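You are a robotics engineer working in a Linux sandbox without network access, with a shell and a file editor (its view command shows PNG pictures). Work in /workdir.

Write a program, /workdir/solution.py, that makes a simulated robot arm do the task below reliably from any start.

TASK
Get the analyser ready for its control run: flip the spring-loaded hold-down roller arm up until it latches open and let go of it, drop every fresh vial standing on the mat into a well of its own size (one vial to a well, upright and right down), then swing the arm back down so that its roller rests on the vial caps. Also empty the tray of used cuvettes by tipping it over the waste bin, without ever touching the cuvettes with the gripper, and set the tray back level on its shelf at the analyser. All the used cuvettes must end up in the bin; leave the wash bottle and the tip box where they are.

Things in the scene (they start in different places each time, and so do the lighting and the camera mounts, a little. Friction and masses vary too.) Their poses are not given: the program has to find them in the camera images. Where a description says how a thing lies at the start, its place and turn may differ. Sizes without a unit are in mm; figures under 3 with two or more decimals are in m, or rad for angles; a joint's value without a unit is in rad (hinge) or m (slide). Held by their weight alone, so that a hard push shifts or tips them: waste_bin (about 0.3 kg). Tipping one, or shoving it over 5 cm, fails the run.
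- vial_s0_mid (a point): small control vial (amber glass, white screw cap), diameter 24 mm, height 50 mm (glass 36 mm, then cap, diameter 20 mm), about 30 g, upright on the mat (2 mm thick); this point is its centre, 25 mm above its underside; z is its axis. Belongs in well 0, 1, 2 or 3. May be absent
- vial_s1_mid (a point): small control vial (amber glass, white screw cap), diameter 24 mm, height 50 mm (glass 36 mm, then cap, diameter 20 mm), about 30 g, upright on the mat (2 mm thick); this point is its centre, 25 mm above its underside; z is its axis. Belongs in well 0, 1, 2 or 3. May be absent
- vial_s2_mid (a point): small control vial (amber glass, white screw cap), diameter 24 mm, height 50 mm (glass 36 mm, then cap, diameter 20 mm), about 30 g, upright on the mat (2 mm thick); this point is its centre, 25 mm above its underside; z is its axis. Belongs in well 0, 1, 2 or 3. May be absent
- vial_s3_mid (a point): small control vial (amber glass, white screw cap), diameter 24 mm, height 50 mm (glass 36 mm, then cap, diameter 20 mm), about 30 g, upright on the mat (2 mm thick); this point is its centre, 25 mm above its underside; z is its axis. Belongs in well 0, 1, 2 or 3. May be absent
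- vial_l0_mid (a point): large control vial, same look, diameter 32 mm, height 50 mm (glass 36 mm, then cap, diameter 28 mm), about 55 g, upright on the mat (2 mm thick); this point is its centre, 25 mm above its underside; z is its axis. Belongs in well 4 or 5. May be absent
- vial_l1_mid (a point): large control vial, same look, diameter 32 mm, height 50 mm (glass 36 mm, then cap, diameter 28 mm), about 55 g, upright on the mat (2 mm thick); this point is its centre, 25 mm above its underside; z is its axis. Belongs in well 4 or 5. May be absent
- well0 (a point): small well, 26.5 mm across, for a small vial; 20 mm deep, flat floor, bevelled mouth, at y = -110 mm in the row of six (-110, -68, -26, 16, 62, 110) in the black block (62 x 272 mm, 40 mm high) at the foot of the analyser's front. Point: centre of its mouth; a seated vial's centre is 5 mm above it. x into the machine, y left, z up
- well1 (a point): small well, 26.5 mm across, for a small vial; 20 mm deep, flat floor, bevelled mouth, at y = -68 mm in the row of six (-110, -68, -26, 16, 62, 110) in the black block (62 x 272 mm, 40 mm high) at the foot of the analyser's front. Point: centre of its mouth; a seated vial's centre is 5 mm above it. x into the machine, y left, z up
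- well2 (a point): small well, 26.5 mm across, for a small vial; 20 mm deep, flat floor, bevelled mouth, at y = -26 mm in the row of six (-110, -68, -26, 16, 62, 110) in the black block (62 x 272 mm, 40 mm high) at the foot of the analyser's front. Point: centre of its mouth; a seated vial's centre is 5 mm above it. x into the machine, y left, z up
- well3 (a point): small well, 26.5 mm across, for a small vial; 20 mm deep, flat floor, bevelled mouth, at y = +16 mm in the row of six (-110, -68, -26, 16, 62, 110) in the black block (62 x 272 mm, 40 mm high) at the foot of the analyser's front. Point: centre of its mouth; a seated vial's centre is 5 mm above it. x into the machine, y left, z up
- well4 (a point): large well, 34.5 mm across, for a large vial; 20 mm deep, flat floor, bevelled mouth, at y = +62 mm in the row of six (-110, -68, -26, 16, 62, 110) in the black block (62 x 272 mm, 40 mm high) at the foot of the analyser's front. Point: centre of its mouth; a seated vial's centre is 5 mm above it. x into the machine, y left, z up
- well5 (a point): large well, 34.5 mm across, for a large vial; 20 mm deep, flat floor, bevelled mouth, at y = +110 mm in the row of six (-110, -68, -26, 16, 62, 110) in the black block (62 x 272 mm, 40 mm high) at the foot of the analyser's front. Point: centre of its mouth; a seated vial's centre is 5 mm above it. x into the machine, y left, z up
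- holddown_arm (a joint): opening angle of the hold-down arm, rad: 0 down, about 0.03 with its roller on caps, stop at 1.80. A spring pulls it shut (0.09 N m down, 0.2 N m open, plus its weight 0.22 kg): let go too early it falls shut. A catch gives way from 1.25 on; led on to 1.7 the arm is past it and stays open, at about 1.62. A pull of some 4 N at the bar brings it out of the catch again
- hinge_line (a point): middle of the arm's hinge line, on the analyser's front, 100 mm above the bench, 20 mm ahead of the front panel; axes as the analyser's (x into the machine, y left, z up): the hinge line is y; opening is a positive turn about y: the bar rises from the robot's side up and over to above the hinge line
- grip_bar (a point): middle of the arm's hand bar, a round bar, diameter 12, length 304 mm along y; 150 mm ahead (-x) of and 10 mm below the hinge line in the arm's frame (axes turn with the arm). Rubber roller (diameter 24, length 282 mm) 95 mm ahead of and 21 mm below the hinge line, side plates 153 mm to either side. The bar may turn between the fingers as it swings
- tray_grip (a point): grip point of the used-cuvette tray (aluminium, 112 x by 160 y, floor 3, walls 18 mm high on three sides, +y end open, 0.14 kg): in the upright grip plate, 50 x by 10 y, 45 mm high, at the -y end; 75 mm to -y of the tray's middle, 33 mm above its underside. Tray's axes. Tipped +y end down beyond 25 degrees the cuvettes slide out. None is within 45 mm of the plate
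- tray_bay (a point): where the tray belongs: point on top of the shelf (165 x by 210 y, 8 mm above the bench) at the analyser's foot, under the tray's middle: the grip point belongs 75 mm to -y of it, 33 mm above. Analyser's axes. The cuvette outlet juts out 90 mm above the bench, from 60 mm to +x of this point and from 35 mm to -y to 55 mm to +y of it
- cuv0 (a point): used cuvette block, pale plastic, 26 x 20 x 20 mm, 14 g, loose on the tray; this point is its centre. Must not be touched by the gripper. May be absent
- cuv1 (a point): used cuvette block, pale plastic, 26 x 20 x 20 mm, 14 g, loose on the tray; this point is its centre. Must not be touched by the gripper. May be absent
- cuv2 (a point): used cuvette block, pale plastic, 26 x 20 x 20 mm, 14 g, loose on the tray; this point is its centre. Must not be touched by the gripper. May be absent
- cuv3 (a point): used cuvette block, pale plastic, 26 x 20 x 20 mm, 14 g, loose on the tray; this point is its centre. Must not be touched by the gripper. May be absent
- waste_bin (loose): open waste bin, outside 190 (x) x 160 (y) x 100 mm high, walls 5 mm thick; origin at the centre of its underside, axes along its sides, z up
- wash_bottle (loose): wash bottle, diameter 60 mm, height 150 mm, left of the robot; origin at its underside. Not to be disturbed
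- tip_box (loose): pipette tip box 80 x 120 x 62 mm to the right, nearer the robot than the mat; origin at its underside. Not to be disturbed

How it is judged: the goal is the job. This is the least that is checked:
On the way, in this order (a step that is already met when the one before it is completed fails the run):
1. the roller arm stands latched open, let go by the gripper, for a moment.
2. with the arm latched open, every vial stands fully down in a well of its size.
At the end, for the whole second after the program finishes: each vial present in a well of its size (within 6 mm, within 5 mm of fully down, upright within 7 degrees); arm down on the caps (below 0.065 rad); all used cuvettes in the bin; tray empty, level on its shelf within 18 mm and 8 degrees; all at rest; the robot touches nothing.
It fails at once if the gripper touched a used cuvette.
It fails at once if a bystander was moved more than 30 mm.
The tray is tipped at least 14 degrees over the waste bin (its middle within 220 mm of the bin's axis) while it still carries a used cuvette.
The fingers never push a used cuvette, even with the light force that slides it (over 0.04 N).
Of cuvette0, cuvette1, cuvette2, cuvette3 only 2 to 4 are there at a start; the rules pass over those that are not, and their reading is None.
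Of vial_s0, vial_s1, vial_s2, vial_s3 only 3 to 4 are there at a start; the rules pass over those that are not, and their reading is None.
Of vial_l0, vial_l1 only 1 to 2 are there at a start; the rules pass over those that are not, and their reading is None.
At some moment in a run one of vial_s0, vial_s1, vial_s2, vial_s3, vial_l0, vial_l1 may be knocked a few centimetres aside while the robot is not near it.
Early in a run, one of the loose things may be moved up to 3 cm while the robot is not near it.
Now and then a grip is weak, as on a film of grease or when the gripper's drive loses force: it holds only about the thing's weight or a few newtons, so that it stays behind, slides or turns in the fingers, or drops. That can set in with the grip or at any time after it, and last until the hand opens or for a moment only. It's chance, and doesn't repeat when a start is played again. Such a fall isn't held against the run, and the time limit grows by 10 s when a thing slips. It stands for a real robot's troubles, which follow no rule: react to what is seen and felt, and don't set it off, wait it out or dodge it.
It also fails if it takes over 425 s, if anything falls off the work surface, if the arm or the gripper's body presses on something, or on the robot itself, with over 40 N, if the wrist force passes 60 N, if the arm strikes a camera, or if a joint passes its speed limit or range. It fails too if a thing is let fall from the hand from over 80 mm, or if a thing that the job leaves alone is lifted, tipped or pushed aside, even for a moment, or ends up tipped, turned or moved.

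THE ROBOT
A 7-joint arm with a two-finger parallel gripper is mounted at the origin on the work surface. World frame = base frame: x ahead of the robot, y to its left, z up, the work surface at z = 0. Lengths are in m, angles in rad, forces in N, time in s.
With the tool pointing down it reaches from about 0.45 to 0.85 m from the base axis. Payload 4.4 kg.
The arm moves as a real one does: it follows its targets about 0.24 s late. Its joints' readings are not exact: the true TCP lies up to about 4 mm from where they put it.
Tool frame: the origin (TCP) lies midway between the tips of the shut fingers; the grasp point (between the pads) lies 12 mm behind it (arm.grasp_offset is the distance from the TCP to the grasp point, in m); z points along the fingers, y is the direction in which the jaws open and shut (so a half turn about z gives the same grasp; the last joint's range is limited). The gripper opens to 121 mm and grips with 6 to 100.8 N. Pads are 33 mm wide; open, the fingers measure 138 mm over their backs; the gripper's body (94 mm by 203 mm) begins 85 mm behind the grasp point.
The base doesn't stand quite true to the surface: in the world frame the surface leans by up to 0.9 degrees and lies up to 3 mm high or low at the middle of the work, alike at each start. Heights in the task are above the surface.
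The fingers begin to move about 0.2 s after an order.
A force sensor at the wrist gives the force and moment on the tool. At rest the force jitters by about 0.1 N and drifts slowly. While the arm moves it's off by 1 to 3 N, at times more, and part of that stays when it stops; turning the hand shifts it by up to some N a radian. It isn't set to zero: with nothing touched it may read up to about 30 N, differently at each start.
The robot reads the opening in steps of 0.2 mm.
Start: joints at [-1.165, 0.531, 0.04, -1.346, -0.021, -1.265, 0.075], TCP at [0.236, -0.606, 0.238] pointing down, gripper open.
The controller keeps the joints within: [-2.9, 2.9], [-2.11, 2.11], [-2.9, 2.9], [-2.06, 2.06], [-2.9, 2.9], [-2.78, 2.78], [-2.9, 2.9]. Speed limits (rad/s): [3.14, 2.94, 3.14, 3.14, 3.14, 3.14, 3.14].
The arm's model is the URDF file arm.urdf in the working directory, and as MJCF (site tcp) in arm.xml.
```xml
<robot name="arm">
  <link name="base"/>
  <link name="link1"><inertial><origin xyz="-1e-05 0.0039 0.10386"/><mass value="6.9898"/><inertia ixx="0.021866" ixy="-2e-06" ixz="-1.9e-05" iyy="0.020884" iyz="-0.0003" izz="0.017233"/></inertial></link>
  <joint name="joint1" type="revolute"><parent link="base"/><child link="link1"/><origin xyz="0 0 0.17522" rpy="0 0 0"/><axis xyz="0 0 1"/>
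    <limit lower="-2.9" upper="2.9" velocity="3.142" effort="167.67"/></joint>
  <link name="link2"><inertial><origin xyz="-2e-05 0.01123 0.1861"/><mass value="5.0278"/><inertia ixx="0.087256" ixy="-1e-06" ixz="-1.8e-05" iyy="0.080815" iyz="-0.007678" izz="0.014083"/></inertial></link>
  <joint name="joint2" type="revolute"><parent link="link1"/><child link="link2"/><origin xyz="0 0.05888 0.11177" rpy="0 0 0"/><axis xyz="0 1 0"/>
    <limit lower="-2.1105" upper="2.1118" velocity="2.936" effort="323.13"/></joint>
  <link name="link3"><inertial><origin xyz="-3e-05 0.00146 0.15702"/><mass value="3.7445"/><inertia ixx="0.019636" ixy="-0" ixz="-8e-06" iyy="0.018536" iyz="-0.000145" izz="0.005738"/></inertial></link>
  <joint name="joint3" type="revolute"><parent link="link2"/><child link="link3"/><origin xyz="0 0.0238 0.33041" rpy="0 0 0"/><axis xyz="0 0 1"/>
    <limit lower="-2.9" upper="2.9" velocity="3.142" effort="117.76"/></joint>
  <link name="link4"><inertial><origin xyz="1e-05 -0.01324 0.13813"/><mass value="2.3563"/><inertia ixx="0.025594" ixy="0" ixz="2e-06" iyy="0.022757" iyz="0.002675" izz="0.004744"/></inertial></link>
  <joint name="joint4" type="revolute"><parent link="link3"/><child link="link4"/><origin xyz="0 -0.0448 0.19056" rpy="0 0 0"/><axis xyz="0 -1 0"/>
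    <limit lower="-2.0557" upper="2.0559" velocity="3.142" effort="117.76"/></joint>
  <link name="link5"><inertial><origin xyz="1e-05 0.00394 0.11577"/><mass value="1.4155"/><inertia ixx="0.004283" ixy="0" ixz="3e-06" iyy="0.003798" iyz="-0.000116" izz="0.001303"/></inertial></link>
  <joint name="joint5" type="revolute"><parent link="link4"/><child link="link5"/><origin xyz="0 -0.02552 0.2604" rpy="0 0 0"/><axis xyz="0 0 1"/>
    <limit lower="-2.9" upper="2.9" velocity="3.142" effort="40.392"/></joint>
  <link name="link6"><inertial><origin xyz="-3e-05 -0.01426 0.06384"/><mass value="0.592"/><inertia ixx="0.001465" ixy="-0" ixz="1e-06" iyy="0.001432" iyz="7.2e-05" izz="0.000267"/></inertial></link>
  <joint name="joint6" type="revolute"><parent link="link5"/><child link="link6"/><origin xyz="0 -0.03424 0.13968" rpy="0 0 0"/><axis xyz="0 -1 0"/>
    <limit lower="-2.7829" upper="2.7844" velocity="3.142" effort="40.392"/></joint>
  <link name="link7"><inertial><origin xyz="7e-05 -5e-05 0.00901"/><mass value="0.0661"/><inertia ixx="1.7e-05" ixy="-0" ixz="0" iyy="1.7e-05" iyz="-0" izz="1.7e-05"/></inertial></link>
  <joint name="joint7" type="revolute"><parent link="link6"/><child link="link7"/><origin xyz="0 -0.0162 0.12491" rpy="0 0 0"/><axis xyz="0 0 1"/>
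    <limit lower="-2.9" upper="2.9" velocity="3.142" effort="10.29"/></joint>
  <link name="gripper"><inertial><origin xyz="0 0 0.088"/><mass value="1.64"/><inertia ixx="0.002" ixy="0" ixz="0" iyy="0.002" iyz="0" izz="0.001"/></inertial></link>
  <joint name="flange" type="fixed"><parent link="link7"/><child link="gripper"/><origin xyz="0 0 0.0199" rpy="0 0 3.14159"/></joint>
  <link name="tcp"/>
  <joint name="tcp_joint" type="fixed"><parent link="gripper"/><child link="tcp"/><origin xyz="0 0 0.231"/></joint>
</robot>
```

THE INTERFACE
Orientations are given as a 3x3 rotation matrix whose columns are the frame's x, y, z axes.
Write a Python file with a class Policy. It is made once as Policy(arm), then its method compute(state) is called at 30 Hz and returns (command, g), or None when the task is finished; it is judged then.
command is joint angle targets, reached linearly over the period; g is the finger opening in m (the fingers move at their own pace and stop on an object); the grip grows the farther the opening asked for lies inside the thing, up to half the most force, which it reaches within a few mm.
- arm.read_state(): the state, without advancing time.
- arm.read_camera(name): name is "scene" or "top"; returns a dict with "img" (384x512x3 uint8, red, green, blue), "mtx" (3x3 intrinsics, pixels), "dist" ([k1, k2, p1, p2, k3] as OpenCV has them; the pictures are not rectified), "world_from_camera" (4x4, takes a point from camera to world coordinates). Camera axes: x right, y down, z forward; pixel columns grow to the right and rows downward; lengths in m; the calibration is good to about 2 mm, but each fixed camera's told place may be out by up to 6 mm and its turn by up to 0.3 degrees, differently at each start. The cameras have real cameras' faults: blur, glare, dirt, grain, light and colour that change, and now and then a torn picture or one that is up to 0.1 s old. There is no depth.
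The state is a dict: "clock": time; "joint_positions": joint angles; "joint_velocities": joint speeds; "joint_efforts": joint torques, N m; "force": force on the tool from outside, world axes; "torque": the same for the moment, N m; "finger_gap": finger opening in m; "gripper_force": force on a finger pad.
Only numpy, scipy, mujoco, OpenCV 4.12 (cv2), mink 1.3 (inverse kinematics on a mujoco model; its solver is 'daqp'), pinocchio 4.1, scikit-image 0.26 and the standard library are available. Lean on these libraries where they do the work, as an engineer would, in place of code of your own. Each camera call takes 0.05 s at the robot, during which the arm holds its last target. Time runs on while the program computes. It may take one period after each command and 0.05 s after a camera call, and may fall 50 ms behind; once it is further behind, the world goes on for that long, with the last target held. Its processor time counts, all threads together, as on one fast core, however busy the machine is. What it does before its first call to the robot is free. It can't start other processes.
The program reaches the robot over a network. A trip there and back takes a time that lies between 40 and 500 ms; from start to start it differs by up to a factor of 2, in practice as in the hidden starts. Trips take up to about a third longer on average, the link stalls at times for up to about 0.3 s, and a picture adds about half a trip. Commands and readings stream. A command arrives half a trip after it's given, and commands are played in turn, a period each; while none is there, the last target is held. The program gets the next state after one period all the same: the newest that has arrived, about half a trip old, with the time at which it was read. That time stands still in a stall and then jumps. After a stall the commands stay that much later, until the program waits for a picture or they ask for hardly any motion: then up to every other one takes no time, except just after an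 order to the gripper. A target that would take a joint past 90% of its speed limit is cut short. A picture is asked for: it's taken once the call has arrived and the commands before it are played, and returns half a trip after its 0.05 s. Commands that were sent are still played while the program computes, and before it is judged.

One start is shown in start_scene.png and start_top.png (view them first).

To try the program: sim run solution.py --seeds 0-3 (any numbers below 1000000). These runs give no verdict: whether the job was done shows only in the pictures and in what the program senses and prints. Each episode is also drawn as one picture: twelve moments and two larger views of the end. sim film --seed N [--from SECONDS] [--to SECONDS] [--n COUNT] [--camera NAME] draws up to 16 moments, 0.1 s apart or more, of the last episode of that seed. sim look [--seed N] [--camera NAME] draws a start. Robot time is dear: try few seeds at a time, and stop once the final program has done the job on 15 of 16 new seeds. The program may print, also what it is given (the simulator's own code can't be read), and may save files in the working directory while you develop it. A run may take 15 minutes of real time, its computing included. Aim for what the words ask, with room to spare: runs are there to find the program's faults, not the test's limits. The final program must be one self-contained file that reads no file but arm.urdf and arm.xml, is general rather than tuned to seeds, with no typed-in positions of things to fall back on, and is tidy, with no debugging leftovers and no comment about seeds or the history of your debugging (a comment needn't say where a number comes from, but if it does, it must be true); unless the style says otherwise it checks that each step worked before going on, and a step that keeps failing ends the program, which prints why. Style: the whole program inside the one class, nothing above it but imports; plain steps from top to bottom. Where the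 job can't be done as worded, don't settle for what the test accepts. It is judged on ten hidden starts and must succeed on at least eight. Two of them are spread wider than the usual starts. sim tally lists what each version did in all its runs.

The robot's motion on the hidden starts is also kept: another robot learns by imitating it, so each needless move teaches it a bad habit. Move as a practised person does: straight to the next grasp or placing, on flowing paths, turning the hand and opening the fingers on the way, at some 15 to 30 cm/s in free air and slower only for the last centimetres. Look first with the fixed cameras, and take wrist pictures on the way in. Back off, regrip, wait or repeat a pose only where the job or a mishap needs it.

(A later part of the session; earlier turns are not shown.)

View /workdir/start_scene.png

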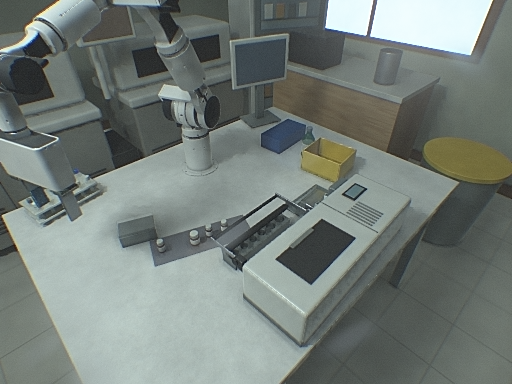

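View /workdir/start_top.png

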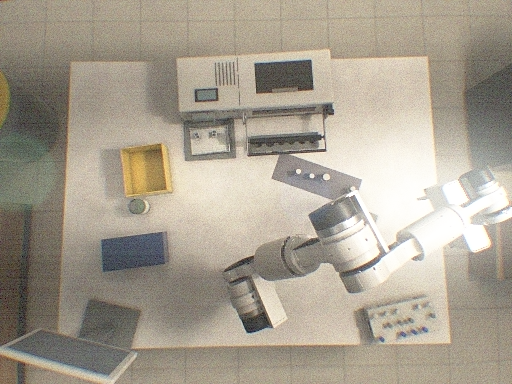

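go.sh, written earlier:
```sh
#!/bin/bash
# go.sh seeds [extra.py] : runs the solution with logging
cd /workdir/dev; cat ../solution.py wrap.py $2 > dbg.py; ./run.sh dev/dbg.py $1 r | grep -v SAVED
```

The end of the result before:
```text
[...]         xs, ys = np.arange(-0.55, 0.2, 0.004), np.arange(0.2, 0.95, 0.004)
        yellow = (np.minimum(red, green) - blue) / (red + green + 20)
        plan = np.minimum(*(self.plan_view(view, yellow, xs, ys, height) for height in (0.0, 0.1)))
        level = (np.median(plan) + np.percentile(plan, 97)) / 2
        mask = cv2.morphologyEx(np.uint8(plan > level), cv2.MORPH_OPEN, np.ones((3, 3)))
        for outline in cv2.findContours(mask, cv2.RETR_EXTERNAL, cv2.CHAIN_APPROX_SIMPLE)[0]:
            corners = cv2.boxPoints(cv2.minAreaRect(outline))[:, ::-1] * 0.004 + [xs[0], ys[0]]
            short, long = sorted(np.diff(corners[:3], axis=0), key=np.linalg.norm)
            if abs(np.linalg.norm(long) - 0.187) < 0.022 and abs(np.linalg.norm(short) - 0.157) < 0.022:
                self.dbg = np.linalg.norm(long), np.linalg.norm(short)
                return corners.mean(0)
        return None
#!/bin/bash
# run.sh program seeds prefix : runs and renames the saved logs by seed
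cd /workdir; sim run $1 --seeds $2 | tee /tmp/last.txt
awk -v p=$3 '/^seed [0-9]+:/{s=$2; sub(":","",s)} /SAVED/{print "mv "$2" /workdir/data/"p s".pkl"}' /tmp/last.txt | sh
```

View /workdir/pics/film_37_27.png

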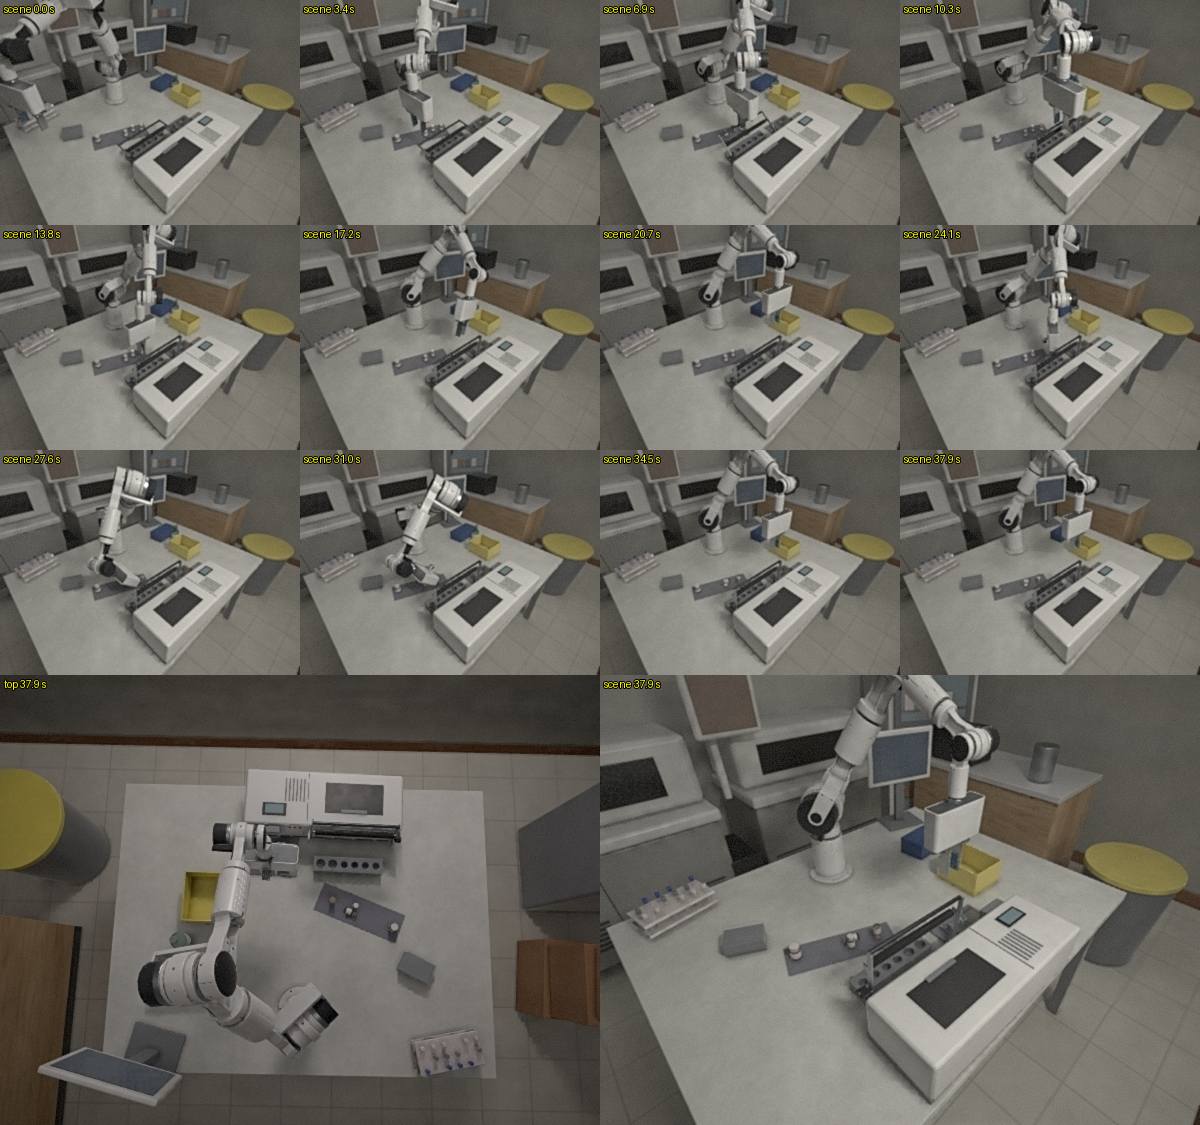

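```bash
cd /workdir/dev && cat > t.py <<'E'
from off import *
P=policy(); p,V,L=replay(P,'r27')
ims=[]
for v in V:
    if v['name']=='top':
        xs,ys=np.arange(-0.08,-0.42,-0.0007),np.arange(0.2,-0.25,-0.0007)
        ims.append(p.plan_view(v,v['img'],xs,ys,0.02))
print(len(ims))
save('m',np.vstack([np.hstack(ims[:2]),np.hstack(ims[2:4])]).clip(0,255).astype(np.uint8))
E
python t.py
```

View /workdir/pics/m.png

```text
4
```

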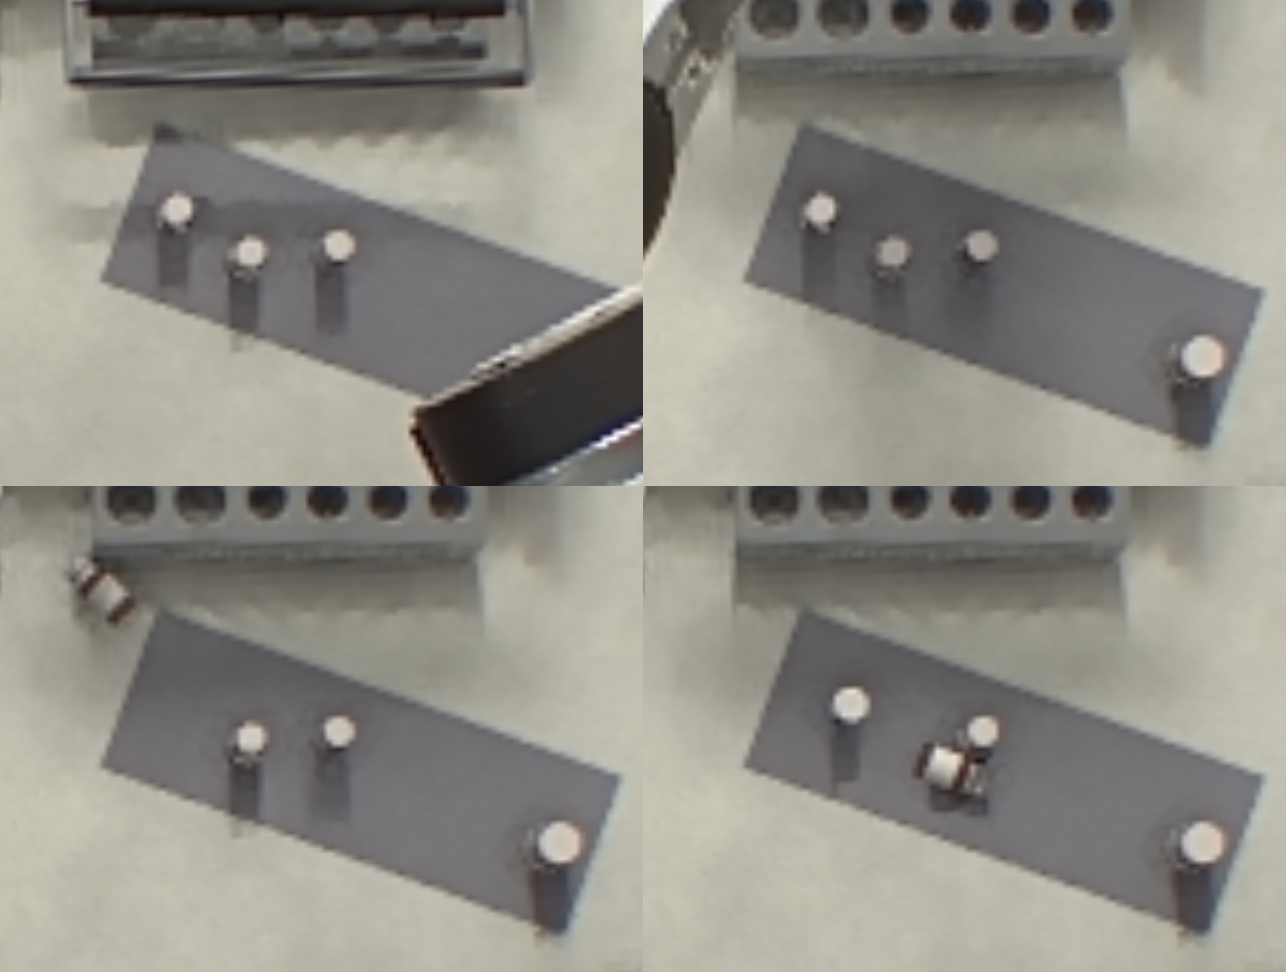

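```bash
cd /workdir/dev && cat > t.py <<'E'
from off import *
src=open('/workdir/solution.py').read()
data=[]
for n in ['r27','r24','r25','r26','r20','r21','r22','r23']:
    p,V,L=replay(policy(),n); tops=[v for v in V if v['name']=='top'][2:]
    for v in tops: data.append((n,p,v))
for stripes,bg,m in [('0.3, 0.9, 0.3, 0.95',.5,.002),('0.25, 0.9, 0.25, 0.6',.5,.002),('0.25, 0.9, 0.25, 0.7',.5,.0),('0.25, 0.9, 0.25, 0.6',.55,.0),('0.25, 0.9, 0.25, 0.6',.55,.004)]:
    P=policy(src.replace('0.3, 0.9, 0.3, 0.95',stripes).replace('stripes, 0.5)','stripes, %f)'%bg).replace('outside < 0.002]','outside < %f]'%m).replace('best > 0.6 else','best > 0 else'))
    out=[]
    for n,p,v in data:
        p.__class__=P; p.arm_angle=1.62
        st=[c for c in p.find_caps(v) if c['sure']]
        t=time.time(); f=p.find_fallen_vial(v,st); out.append('%.2f'%p.dbg + (' (%.0f,%.0f,%.0f,%.0f)'%(*f['place']*1e3,np.degrees(f['heading']),f['size']*1e3) if n=='r27' else ''))
    print(stripes,bg,m,out,time.time()-t)
E
python t.py
```

```text
0.3, 0.9, 0.3, 0.95 0.5 0.002 ['0.86 (-162,118,230,24)', '0.75 (-272,-2,70,24)', '0.69', '0.68', '0.69', '0.69', '0.66', '0.70', '0.68', '0.67', '0.66', '0.68', '0.66'] 4.6482789516448975
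0.25, 0.9, 0.25, 0.6 0.5 0.002 ['0.80 (-162,118,230,24)', '0.90 (-272,-2,70,24)', '0.72', '0.83', '0.79', '0.85', '0.74', '0.77', '0.74', '0.83', '0.83', '0.83', '0.82'] 4.127799034118652
0.25, 0.9, 0.25, 0.7 0.5 0.0 ['0.89 (-162,120,220,24)', '0.89 (-272,-2,70,24)', '0.73', '0.82', '0.75', '0.83', '0.69', '0.80', '0.75', '0.80', '0.79', '0.79', '0.79'] 4.38039493560791
0.25, 0.9, 0.25, 0.6 0.55 0.0 ['0.86 (-162,120,220,24)', '0.91 (-272,-2,70,24)', '0.77', '0.87', '0.83', '0.88', '0.77', '0.81', '0.78', '0.87', '0.86', '0.87', '0.86'] 4.186697006225586
0.25, 0.9, 0.25, 0.6 0.55 0.004 ['0.76 (-162,118,230,24)', '0.87 (-272,-2,70,24)', '0.66', '0.78', '0.72', '0.81', '0.70', '0.69', '0.70', '0.80', '0.78', '0.79', '0.78'] 4.180405378341675
```

```bash
cd /workdir/dev && cat > t.py <<'E'
from off import *
from ed import Ed
with Ed() as e:
    e.fn('find_fallen_vial','''
    def find_fallen_vial(self, top, standing):
        """The vial lying in front of the block, by its stripes: amber foot, label, amber shoulder, cap."""
        xs, ys = np.arange(-0.42, -0.1, 0.002), np.arange(-0.45, 0.23, 0.002)
        red, green, _ = np.moveaxis(top["img"], 2, 0)
        plans = [self.plan_view(top, image, xs, ys, 0.02) for image in (top["grey"], (red - green) / (red + green + 20))]
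        grid = np.dstack(np.broadcast_arrays(xs[16:-16, None], ys[16:-16], 0.02))
        coarse = np.uint8(self.visible(top, grid[::4, ::4].reshape(-1, 3))).reshape(grid[::4, ::4].shape[:2])
        allowed = cv2.resize(coarse, grid.shape[1::-1], interpolation=cv2.INTER_NEAREST) > 0
        for vial in standing:
            allowed &= np.linalg.norm(grid[..., :2] - vial["place"], axis=2) > 0.02
        x, y = np.mgrid[-16:17, -16:17] * 0.002
        best, fallen = 0.0, None
        for size in set(self.free_wells.values()):
            for heading in np.radians(np.arange(0, 360, 10)):
                along, across = x * np.cos(heading) + y * np.sin(heading), y * np.cos(heading) - x * np.sin(heading)
                outside = np.maximum(abs(along) - 0.025, abs(across) - size / 2 + 0.002 * (along > 0.011))
                stripe = np.where(outside < 0, np.digitize(along, [-0.019, 0.002, 0.011]), 4)
                match = 0
                for plan, shades in zip(plans, ([0.25, 0.9, 0.25, 0.75, 0.5], [1, 0, 1, 0, 0])):
                    template = cv2.GaussianBlur(np.float32(shades)[stripe], (0, 0), 0.9)
                    score = cv2.matchTemplate(plan, template, cv2.TM_CCOEFF_NORMED, mask=np.float32(outside < 0.001))
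                    match += np.nan_to_num(score, posinf=0) * allowed / 2
                if match.max() > best:
                    best = match.max()
                    fallen = {"place": grid.reshape(-1, 3)[match.argmax(), :2], "heading": heading, "size": size}
        self.dbg = best
        return fallen if best > 0.6 else None
''')
src=open('/workdir/solution.py').read()
P=policy(src.replace('best > 0.6 else','best > 0 else'))
for n in ['r27','r24','r25','r26','r20','r21','r22','r23']:
    p,V,L=replay(P,n); tops=[v for v in V if v['name']=='top'][2:]
    for v in tops:
        p.arm_angle=1.62
        st=[c for c in p.find_caps(v) if c['sure']]
        t=time.time(); f=p.find_fallen_vial(v,st); print(n,'%.2f'%p.dbg,' (%.0f,%.0f,%.0f,%.0f)'%(*f['place']*1e3,np.degrees(f['heading']),f['size']*1e3),'%.1f'%(time.time()-t))
E
python t.py
```

```text
r27 0.89  (-162,118,220,24) 7.9
r27 0.84  (-278,-18,250,24) 7.8
r24 0.58  (-252,-414,40,24) 8.0
r25 0.61  (-326,100,90,24) 8.1
r26 0.61  (-356,-418,30,24) 8.0
r20 0.57  (-166,2,180,24) 8.2
r21 0.55  (-234,-180,90,24) 8.6
r21 0.70  (-178,96,180,24) 9.0
r21 0.56  (-316,76,180,24) 9.1
r22 0.58  (-140,-390,130,32) 8.5
r23 0.61  (-292,-414,280,24) 8.9
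r23 0.58  (-184,-320,70,24) 11.4
r23 0.62  (-290,-414,280,24) 8.6
```

```bash
cd /workdir/dev && cat > t.py <<'E'
from off import *
P=policy(); p,V,L=replay(P,'r27')
tops=[v for v in V if v['name']=='top']; sc=[v for v in V if v['name']=='scene']
def crop(v,pt,r=22):
    u=p.project(v,np.array(pt)).round().astype(int); return cv2.resize(v['img'][u[1]-r:u[1]+r,u[0]-r:u[0]+r],(440,440),interpolation=cv2.INTER_CUBIC)
a=[crop(tops[2],[-.158,.124,.012]),crop(tops[3],[-.27,-.01,.012]),crop(tops[3],[-.237,.058,.03])]
b=[crop(sc[-2],[-.158,.124,.012]),crop(sc[-1],[-.27,-.01,.012]),crop(sc[-1],[-.237,.058,.03])]
save('m',np.vstack([np.hstack(a),np.hstack(b)]).clip(0,255).astype(np.uint8))
print(tops[0]['place'],sc[0]['place'])
E
python t.py; nproc; uptime
```

View /workdir/pics/m.png

```text
[-0.46  0.19  1.59] [ 0.44 -0.46  0.81]
4
 07:16:13 up  1:06,  0 users,  load average: 0.75, 0.93, 0.95
```

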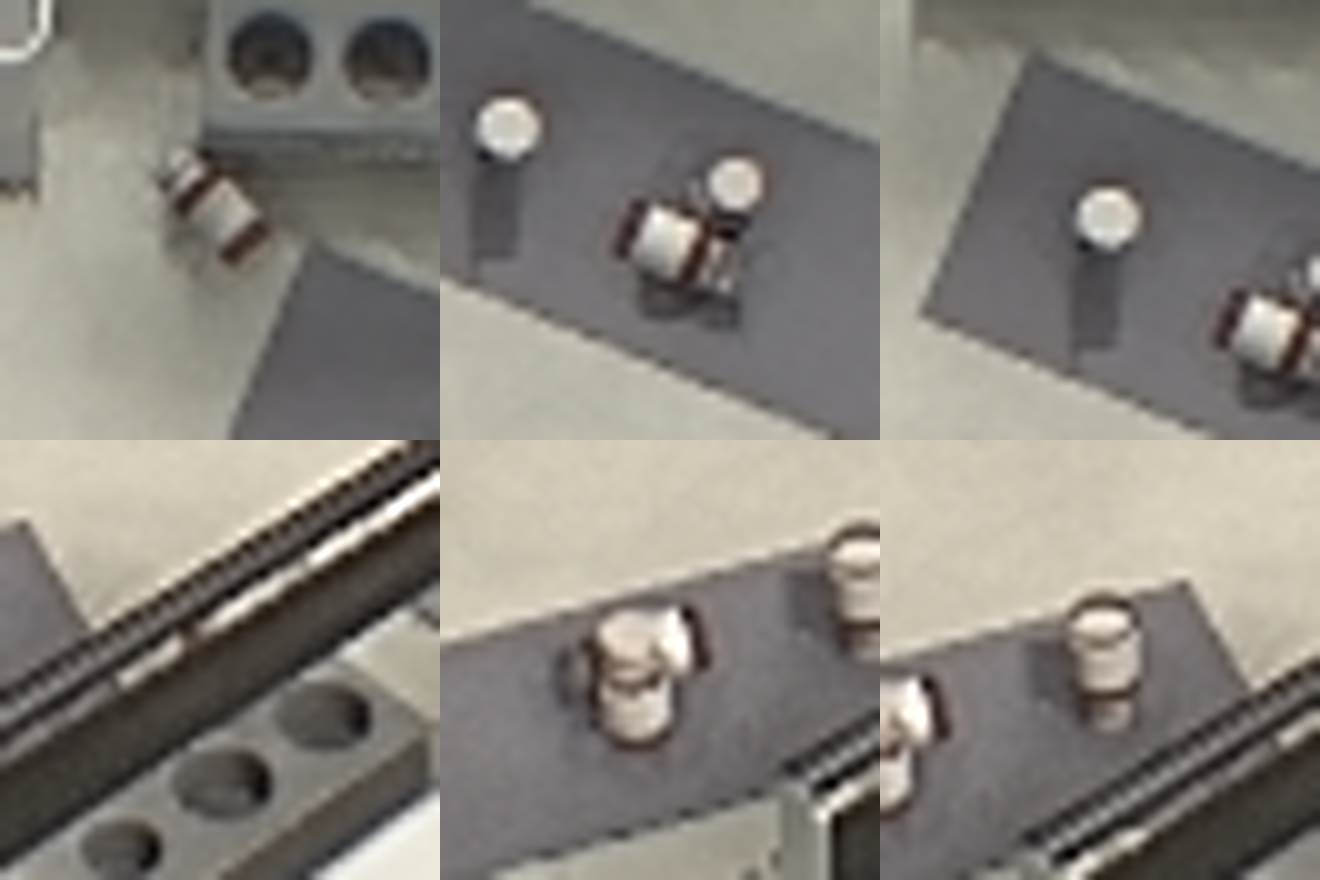

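```bash
cd /workdir/dev && cat > t.py <<'E'
from off import *
from ed import Ed
with Ed() as e:
    e.fn('find_fallen_vial','''
    def find_fallen_vial(self, top, standing):
        """A vial lying in front of the block, by the two amber bands beside its label; or None."""
        xs, ys = np.arange(-0.41, -0.11, 0.002), np.arange(-0.45, 0.23, 0.002)
        plan = np.log(self.plan_view(top, top["img"], xs, ys, 0.02) + 12)
        light, redness = plan.mean(2), plan[..., 0] - plan[..., 1]
        grid = np.dstack(np.broadcast_arrays(xs[:, None], ys, 0.02))
        coarse = np.uint8(self.visible(top, grid[::4, ::4].reshape(-1, 3))).reshape(grid[::4, ::4].shape[:2])
        allowed = (cv2.resize(coarse, light.shape[::-1], interpolation=cv2.INTER_NEAREST) > 0) & (grid[..., 0] < -0.133)
        for vial in standing:
            allowed &= np.linalg.norm(grid[..., :2] - vial["place"], axis=2) > 0.02

        def patch_mean(image, heading, ahead, length, width):
            x, y = np.mgrid[-18:19, -18:19] * 0.002
            along, across = x * np.cos(heading) + y * np.sin(heading), y * np.cos(heading) - x * np.sin(heading)
            patch = np.exp(-(2 * (along - ahead) / length) ** 4 - (2 * across / width) ** 4)
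            return cv2.filter2D(image, -1, patch / patch.sum())

        best = (0.0,)
        for heading in np.radians(np.arange(0, 180, 7.5)):
            label, *bands = (patch_mean(np.dstack([light, redness]), heading, ahead, length, 0.02)
                             for ahead, length in ((0, 0.016), (-0.0145, 0.005), (0.0145, 0.005)))
            darker, redder = np.moveaxis(np.min((bands - label) * [-1, 1], axis=0).clip(0), 2, 0)
            match = np.sqrt(darker * redder) * allowed
            best = max(best, (match.max(), heading, np.unravel_index(match.argmax(), match.shape)))
        self.dbg = [best[0]]
        if best[0] < 0.0:
            return None
        _, heading, at = best
        # The ribbed cap is the end that shows fine detail.
        detail = abs(cv2.Laplacian(cv2.GaussianBlur(light, (0, 0), 0.7), -1))
        heading = max(heading, heading + np.pi, key=lambda way: patch_mean(detail, way, 0.028, 0.010, 0.024)[at])
        flanks = [patch_mean(redness, heading + np.pi / 2, side * 0.014, 0.004, 0.036)[at] for side in (-1, 1)]
        self.dbg += [patch_mean(detail, heading+k*np.pi, 0.028, 0.010, 0.024)[at] for k in (0,1)] + flanks
        return {"place": grid[at][:2] + 0.007 * self.turned(heading)[:2, 0], "heading": heading, "size": self.SMALL}
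''')
P=policy()
for n in ['r27','r24','r25','r26','r20','r21','r22','r23']:
    p,V,L=replay(P,n); tops=[v for v in V if v['name']=='top'][2:]
    for v in tops:
        p.arm_angle=1.62
        st=[c for c in p.find_caps(v) if c['sure']]
        t=time.time(); f=p.find_fallen_vial(v,st); print(n,np.array(p.dbg)*100,' (%.0f,%.0f,%.0f,%.0f)'%(*f['place']*1e3,np.degrees(f['heading']),f['size']*1e3),'%.1f'%(time.time()-t))
E
python t.py
```

```text
r27 [31.42  7.43  2.01  7.5   5.19]  (-151,129,45,24) 2.6
r27 [33.12  9.42  0.89  6.01  8.25]  (-276,-17,255,24) 3.2
r24 [2.08 1.81 0.39 4.02 4.58]  (-241,-237,278,24) 3.2
r25 [6.42 2.48 2.07 6.34 3.3 ]  (-293,-310,240,24) 2.6
r26 [ 5.69 10.69  5.23 -6.55 -3.1 ]  (-207,-77,98,24) 2.8
r20 [ 5.28  3.48  3.48 -7.39 -2.95]  (-134,235,90,24) 2.7
r21 [7.24 2.24 2.24 5.72 3.84]  (-403,-232,0,24) 2.5
r21 [7.01 2.31 2.31 5.73 3.57]  (-403,-230,0,24) 2.3
r21 [6.88 2.29 2.29 5.67 3.87]  (-403,-232,0,24) 2.5
r22 [5.15 7.11 1.3  0.55 1.89]  (-166,203,202,24) 2.4
r23 [7.56 4.2  1.68 5.72 6.77]  (-153,57,352,24) 3.1
r23 [10.35  8.95  2.35 16.5   9.94]  (-308,-231,90,24) 3.4
r23 [7.36 4.24 1.75 5.61 6.85]  (-153,57,352,24) 3.0
```

```bash
cd /workdir/dev && cat > t.py <<'E'
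from off import *
from ed import Ed
with Ed() as e:
    e.rep('''        self.dbg = [best[0]]
        if best[0] < 0.0:
            return None
        _, heading, at = best
''','''        if best[0] < 0.18:
            return None
        _, heading, at = best
''')
    e.rep('''        flanks = [patch_mean(redness, heading + np.pi / 2, side * 0.014, 0.004, 0.036)[at] for side in (-1, 1)]
        self.dbg += [patch_mean(detail, heading+k*np.pi, 0.028, 0.010, 0.024)[at] for k in (0,1)] + flanks
''','')
    e.rep(''', "heading": heading, "size": self.SMALL}''',''', "heading": heading}''')
    e.rep("np.exp(-(2 * (along - ahead) / length) ** 4 - (2 * across / width) ** 4)","np.exp(-(2 * (along - ahead) / length) ** 4 - (2 * across / width) ** 4).round(3)")
    e.rep('''        size, heading = vial["size"], vial["heading"]
''','''        heading = vial["heading"]
''')
    e.rep('np.r_[vial["place"], 0.006], size + 0.011','np.r_[vial["place"], 0.006], self.LARGE + 0.008')
    e.rep('''        if not (yield from self.grip(self.VIAL_HEIGHT if by_its_ends else size)):
            yield from self.release(grasp[6])
            return
''','''        for size in [self.VIAL_HEIGHT] if by_its_ends else [self.LARGE, self.SMALL]:
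            if (yield from self.grip(size)):
                break
        else:
            yield from self.release(grasp[6])
            return
''')
    e.rep('''        lean = -yaw / 2
''','''        lean, opening = -yaw / 2, size + 0.011
''')
P=policy()
p,V,L=replay(P,'r27'); tops=[v for v in V if v['name']=='top'][2:]
import cProfile,pstats
pr=cProfile.Profile(); pr.enable(); print(p.find_fallen_vial(tops[0],[])); pr.disable(); pstats.Stats(pr).sort_stats('tottime').print_stats(6)
E
python t.py | tail -20
```

```text
{'place': array([-0.15,  0.13]), 'heading': np.float64(0.7853981633974483)}
         4037 function calls (4035 primitive calls) in 3.166 seconds

   Ordered by: internal time
   List reduced from 164 to 6 due to restriction <6>

   ncalls  tottime  percall  cumtime  percall filename:lineno(function)
       74    2.993    0.040    2.993    0.040 {filter2D}
        1    0.058    0.058    3.165    3.165 <string>:870(find_fallen_vial)
       74    0.034    0.000    3.043    0.041 <string>:881(patch_mean)
      133    0.018    0.000    0.018    0.000 {method 'reduce' of 'numpy.ufunc' objects}
```

```bash
cd /workdir/dev && cat > t.py <<'E'
import numpy as np,cv2,time
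from scipy.signal import fftconvolve
cv2.setNumThreads(1)
a=np.random.rand(150,340,2).astype('f'); k=np.random.rand(37,37)
for n,f in dict(two=lambda:cv2.filter2D(a,-1,k),one=lambda:cv2.filter2D(a[...,0].copy(),-1,k.astype('f')),fft=lambda:fftconvolve(a,k[...,None].astype('f'),'same',axes=(0,1))).items():
    t=time.time(); [f() for _ in range(10)]; print(n,(time.time()-t)*100)
E
python t.py
```

```text
two 47.18630313873291
one 23.494696617126465
fft 5.58314323425293
```

```bash
cd /workdir/dev && cat > t.py <<'E'
from off import *
from ed import Ed
with Ed() as e:
    e.fn('find_fallen_vial','''
    def find_fallen_vial(self, top, standing):
        """A vial lying in front of the block, by the two amber bands beside its label; or None."""
        xs, ys = np.arange(-0.41, -0.11, 0.002), np.arange(-0.45, 0.23, 0.002)
        plan = np.log(self.plan_view(top, top["img"], xs, ys, 0.02) + 12)
        light, redness = plan.mean(2), plan[..., 0] - plan[..., 1]
        grid = np.dstack(np.broadcast_arrays(xs[:, None], ys, 0.02))
        coarse = np.uint8(self.visible(top, grid[::4, ::4].reshape(-1, 3))).reshape(grid[::4, ::4].shape[:2])
        allowed = cv2.resize(coarse, light.shape[::-1], interpolation=cv2.INTER_NEAREST) > 0
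        allowed[:10] = allowed[-10:] = allowed[:, :10] = allowed[:, -10:] = False
        for vial in standing:
            allowed &= np.linalg.norm(grid[..., :2] - vial["place"], axis=2) > 0.02

        def patch_mean(image, heading, ahead, length):
            along, across = np.tensordot(self.turned(heading)[:2, :2].T, np.mgrid[-18:19, -18:19] * 0.002, 1)
            patch = np.float32(np.exp(-(2 * (along - ahead) / length) ** 4 - (across / 0.01) ** 4).round(3))
            return correlate(image, patch / patch.sum(), "same", "fft")

        best = (0.0,)
        for heading in np.radians(np.arange(0, 180, 7.5)):
            match = allowed
            for image in (-light, redness):
                bands = [patch_mean(image, heading, ahead, 0.005) for ahead in (-0.0145, 0.0145)]
                match = match * (np.minimum(*bands) - patch_mean(image, heading, 0, 0.016)).clip(0) ** 0.5
            best = max(best, (match.max(), heading, np.unravel_index(match.argmax(), match.shape)))
        if best[0] < 0.18:
            return None
        _, heading, at = best
        # The ribbed cap is the end that shows fine detail.
        detail = abs(cv2.Laplacian(cv2.GaussianBlur(light, (0, 0), 0.7), -1))
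        heading = max(heading, heading + np.pi, key=lambda way: patch_mean(detail, way, 0.028, 0.010)[at])
        return {"place": grid[at][:2] + 0.007 * self.turned(heading)[:2, 0], "heading": heading}
''')
    e.rep("from scipy.spatial","from scipy.signal import correlate\nfrom scipy.spatial")
    e.fn('unproject','')
    e.rep("(links[4] + 0.0 * across[4], links[4]","(links[4], links[4]")
    e.rep("points, with_gripper=True, with_arm=True","points, with_arm=True")
    e.rep('''        if with_gripper:
            capsules += [(tcp + axes @ [0, -0.075, z], tcp + axes @ [0, 0.075, z], 0.036) for z in (-0.14, -0.175, -0.21)]
            capsules += [(tcp + axes @ [x, y, 0], tcp + axes @ [x, y, -0.11], 0.011)
                         for x in (-0.009, 0.009) for y in (-0.022, 0.022)]
''','''        capsules += [(tcp + axes @ [0, -0.075, z], tcp + axes @ [0, 0.075, z], 0.036) for z in (-0.14, -0.175, -0.21)]
        capsules += [(tcp + axes @ [x, y, 0], tcp + axes @ [x, y, -0.11], 0.011)
                     for x in (-0.009, 0.009) for y in (-0.022, 0.022)]
''')
    import re
    e.s=re.sub(r'\n *(self\.dbg|vial\["dbg"\]) = [^\n]*','',e.s)
    e.rep(', "dbg": np.array([quality,white/bench,shoulder,label,foot])','')
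    assert 'dbg' not in e.s
w=open('/workdir/dev/wrap.py').read()
w=w.replace("s.say('up',a,np.array(s.dbg))","s.say('up',a)").replace("s.say('fallen',a,s.dbg)","s.say('fallen',a)").replace("'trust %.2f'%s.dbg","'sight'").replace("'score %.2f contrast %.2f'%(s.dbg,r)","'contrast %.2f'%r").replace(",np.array(s.dbg)*1e3","")
open('/workdir/dev/wrap.py','w').write(w); assert 'dbg' not in w
P=policy()
for n in ['r27','r24','r23']:
    p,V,L=replay(P,n); tops=[v for v in V if v['name']=='top'][2:]
    for v in tops:
        p.arm_angle=1.62
        t=time.time(); print(p.find_fallen_vial(v,[]),time.time()-t)
E
python t.py && ./go.sh 30-33
```

```text
{'place': array([-0.15,  0.13]), 'heading': np.float64(0.7853981633974483)} 0.39102840423583984
{'place': array([-0.28, -0.02]), 'heading': np.float64(4.4505895925855405)} 0.38016319274902344
None 0.3986954689025879
{'place': array([-0.27, -0.24]), 'heading': np.float64(5.235987755982988)} 0.4023313522338867
None 0.346560001373291
None 0.41910672187805176
seed 30: ran (78.32 s, 0.8 s of it while the program computed)
  peaks (forces smoothed over 0.04 s; joint_speed as a share of its limit): {'wrist_N': 14.9, 'joint_speed': 0.52}
  printed:
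    1.0 list sw 0.55 s(-243,-82)? s(-225,27)? L(-222,-34)? s(-214,77)? L(-205,128)?
    5.6   corr [-3.27  0.    0.  ] [0.4  4.06 4.06] acc 0.4
    5.6   corr [-3.23  0.28 -0.68] [0.79 1.81 2.12] sight
    7.6 release peak 17 F [  1.  -1. -12.] gap 11.5 f 24.0
    9.5 up True
    9.5 list sw 0.55 s(-250,-142) s(-243,-82) s(-225,27) L(-222,-34) s(-214,77) L(-205,128)
    13.0   corr [-3.27  0.72 -0.98] [1.04 0.49 1.82] acc 0.5
    15.8 release peak 3 F [ 0.1 -0.  -0.9] gap 31.4 f 18.6
    21.8 release peak 7 F [ 1.1 -1.5 -0.3] gap 23.4 f 17.1
    22.9 conf s(-250,-142) s(-243,-82) s(-225,27)? L(-222,-34)
    29.1 release peak 8 F [ 1.  -1.6  0.4] gap 23.4 f 17.2
    30.0 conf s(-250,-142) s(-243,-82) L(-222,-34)?
    35.3 release peak 6 F [ 1.   0.1 -0.9] gap 23.4 f 17.7
    36.3 conf s(-250,-142) L(-222,-34)?
    38.1 conf s(-250,-142) L(-222,-34)?
    A vial is not seen where it stood.
    41.5 list sw 0.55 s(-250,-142) L(-222,-34)
    48.6 release peak 6 F [ 1.8 -1.8 -0.9] gap 31.4 f 18.7
    55.2 release peak 11 F [ 3.   0.4 -1. ] gap 23.4 f 17.9
    59.3   corr [-3.7   0.72 -1.04] [0.38 0.85 1.94] acc 0.4
    61.5 release peak 14 F [-1.1 -5.3 -1.1] gap 11.2 f 10.3
    63.3 up False
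    63.3 rise -1.1
    63.3 tray [ -4.    2.5 -74. ] contrast 0.51
    63.3 bin [-0.11  0.73] yaw 0.0
    73.9 release peak 6 F [-1.3  1.6 -4. ] gap 10.0 f 18.8
    76.8 tray [  5.   -0.5 -23. ] contrast 0.05
    Done.
seed 31: stopped at 64.58 s: the force at the wrist passed 60 N (64.58 s, 0.78 s of it while the program computed)
  peaks (forces smoothed over 0.04 s; joint_speed as a share of its limit): {'wrist_N': 64.85, 'joint_speed': 0.54}
  printed:
    1.0 list sw 0.35 s(-207,-132)? s(-196,-244)? s(-194,-193)? L(-186,-31)? s(-184,-84)?
    6.0   corr [0.11 0.   0.  ] [0.4  4.06 4.06] acc 0.4
    6.0   corr [ 0.14 -0.61 -1.13] [0.79 2.13 2.21] sight
    8.0 release peak 21 F [  2.3  -3.6 -14.8] gap 11.5 f 27.8
    9.8 up True
    9.8 list sw 0.35 s(-207,-132) s(-196,-244) s(-194,-193) L(-186,-31) s(-184,-84)
    13.2   corr [ 0.11 -0.19 -1.42] [1.04 0.74 1.83] acc 0.8
    16.1 release peak 3 F [ 0.3  0.1 -1.2] gap 31.4 f 18.5
    22.4 release peak 6 F [-0.1  0.5 -1.2] gap 23.4 f 17.0
    28.8 release peak 7 F [ 1.1  1.1 -0.5] gap 23.4 f 17.2
    35.2 release peak 6 F [ 2.5  0.8 -1.8] gap 23.4 f 17.4
    41.7 release peak 6 F [ 0.7  1.2 -0.9] gap 23.4 f 17.6
    45.8   corr [-0.28 -0.18 -1.46] [0.38 1.02 1.95] acc 0.4
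    48.0 release peak 16 F [ 0.3 -1.3 -2. ] gap 11.2 f 10.6
    49.8 up False
    49.8 rise -2.6
    49.8 tray [  0.  12. -16.] contrast 0.43
    49.8 bin [-0.12  0.63] yaw 0.0
    59.5 release peak 6 F [-1.1  0.1 -1.6] gap 10.0 f 18.8
    62.5 tray [ 0.5 15.  20. ] contrast 0.10
seed 32: ran (56.54 s, 0.67 s of it while the program computed)
  peaks (forces smoothed over 0.04 s; joint_speed as a share of its limit): {'wrist_N': 12.86, 'joint_speed': 0.51}
  printed:
    0.7 list sw 0.71 s(-226,141)? s(-222,197)? L(-213,253)? s(-210,33)?
    5.2   corr [-3.71  0.    0.  ] [0.4  4.06 4.06] acc 0.4
    5.2   corr [-3.64  3.12  0.89] [0.78 2.02 2.06] sight
    7.2 release peak 13 F [-1.1  4.1 -8.1] gap 11.2 f 13.1
    8.7 up True
    8.7 conf s(-226,141) s(-222,197) s(-210,33) L(-213,253)?
    8.7 list sw 0.71 s(-226,141) s(-222,197) s(-210,33) L(-213,253)?
    12.2   corr [-3.8   4.83 -0.14] [1.03 0.54 1.78] acc 0.6
    15.4 release peak 3 F [ 0.1  0.2 -0.6] gap 23.4 f 18.1
    16.2 conf s(-226,141)? s(-210,33)? L(-213,253)?
    22.6 release peak 9 F [ 0.2 -0.1  0.6] gap 31.4 f 18.1
    23.4 conf s(-226,141)? s(-210,33)
    29.3 release peak 9 F [-0.4 -0.   0.3] gap 23.4 f 17.2
    30.1 conf s(-210,33)?
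    35.7 release peak 7 F [ 0.1  0.  -0.9] gap 23.4 f 17.6
    39.6   corr [-4.18  4.84 -0.19] [0.38 0.88 1.91] acc 0.4
    41.9 release peak 13 F [-0.6 -4.  -2.1] gap 11.2 f 11.3
    43.3 up False
    43.3 rise -1.7
    43.3 tray [-4.  0.  4.] contrast 0.37
    43.3 bin [-0.13  0.55] yaw 0.0
    52.4 release peak 8 F [ 0.7 -0.3 -0.2] gap 10.0 f 18.8
    55.1 tray [  2.   -0.5 -27. ] contrast 0.04
    Done.
seed 33: ran (65.83 s, 0.72 s of it while the program computed)
  peaks (forces smoothed over 0.04 s; joint_speed as a share of its limit): {'wrist_N': 14.94, 'joint_speed': 0.52}
  printed:
    0.6 list sw 0.54 L(-248,-144)? s(-234,-33)? s(-230,-93)? s(-210,17)? L(-210,68)? s(-201,124)?
    5.3   corr [-2.29  0.    0.  ] [0.4  4.06 4.06] acc 0.4
    5.3   corr [-2.33  1.08  1.54] [0.8  2.37 2.75] sight
    7.3 release peak 11 F [-5.8  4.4 -5.7] gap 11.4 f 17.0
    8.7 up True
    8.7 list sw 0.54 L(-248,-144) s(-234,-33) s(-230,-93) s(-210,17) L(-210,68) s(-201,124)
    12.2   corr [-2.27 -1.09  3.33] [1.06 0.52 2.02] acc 0.5
    14.9 release peak 3 F [ 0.5 -0.2 -0.1] gap 23.4 f 18.5
    15.7 conf L(-248,-144) s(-234,-33) s(-230,-93) s(-210,17)? L(-210,68)?
    21.2 release peak 8 F [-0.2 -0.  -0.5] gap 31.4 f 20.6
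    26.7 release peak 8 F [ 1.1 -0.6 -0. ] gap 23.4 f 19.6
    27.5 conf L(-248,-144) s(-234,-33)? s(-230,-93)
    33.3 release peak 9 F [0.1 0.7 0.8] gap 23.4 f 19.7
    34.1 conf L(-248,-144) s(-230,-93)?
    39.4 release peak 6 F [ 0.2 -0.3 -1.5] gap 31.4 f 21.2
    45.2 release peak 7 F [-0.1 -0.5 -0.5] gap 23.4 f 19.9
    49.2   corr [-2.7  -1.08  3.32] [0.38 0.87 2.14] acc 0.4
    51.4 release peak 15 F [-0.6 -2.8 -1.4] gap 11.2 f 12.2
    52.8 up False
    52.8 rise -2.2
    52.8 tray [-4.  0. 12.] contrast 0.54
    52.8 bin [-0.16  0.55] yaw 0.0
    61.7 release peak 8 F [ 1.5  1.2 -1.7] gap 10.0 f 18.9
    64.4 tray [  1.   -0.5 -16. ] contrast 0.06
    Done.
seed 30 drawn, picture: /workdir/pics/film_41_30.png
seed 31 drawn, picture: /workdir/pics/film_41_31.png
seed 32 drawn, picture: /workdir/pics/film_41_32.png
seed 33 drawn, picture: /workdir/pics/film_41_33.png
4 run
```

View /workdir/pics/film_41_31.png

```bash
cd /workdir/dev && python pl.py r31 50 65 0.25; cat > t.py <<'E'
from off import *
P=policy(); ims=[]
for n in ['r31','r30']:
    p,V,L=replay(P,n); tops=[v for v in V if v['name']=='top']
    for v in [tops[0]]+tops[-2:]:
        xs,ys=np.arange(0.05,-0.18,-0.0006),np.arange(0.43,0.18,-0.0006)
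        im=p.plan_view(v,v['img'],xs,ys,0.026).clip(0,255).astype(np.uint8); t=p.find_tray(v); print(t)
        for c in [(-.056,-.08),(.056,-.08),(.056,.08),(-.056,.08)]:
            q=p.turned(t[2])[:2,:2]@c+t[:2]; cv2.circle(im,(int((.43-q[1])/.0006),int((.05-q[0])/.0006)),3,(255,0,0),-1)
        ims.append(im)
save('m',np.vstack([np.hstack(ims[:3]),np.hstack(ims[3:])]))
E
python t.py
```

View /workdir/pics/m.png

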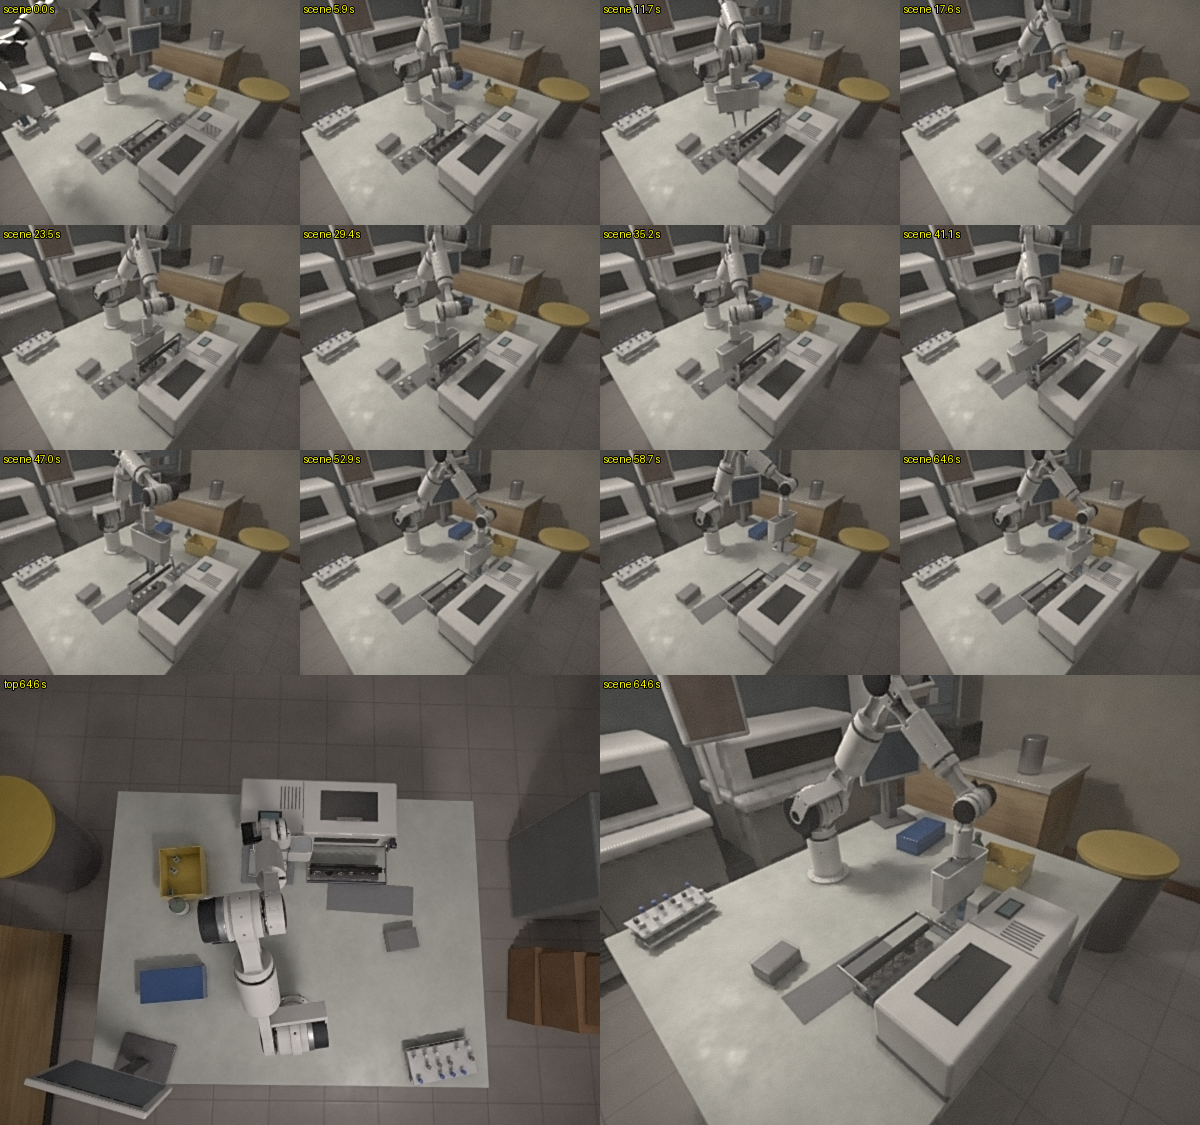

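```text
[-0.07  0.31 -0.07]
[-0.06  0.32 -0.02]
[-0.06  0.32  0.02]
[-0.06  0.31  0.  ]
[-0.07  0.31 -0.07]
[-0.06  0.31 -0.02]
Traceback (most recent call last):
  File "/workdir/dev/pl.py", line 3, in <module>
    L,_=loadlog(sys.argv[1]); a,b,k=float(sys.argv[2]),float(sys.argv[3]),int(sys.argv[4]); L=[l for l in L if a<=l['clock']<=b]; f0=L[0]['force'];t0=L[0]['torque']
                                                                          ~~~^^^^^^^^^^^^^
ValueError: invalid literal for int() with base 10: '0.25'
```

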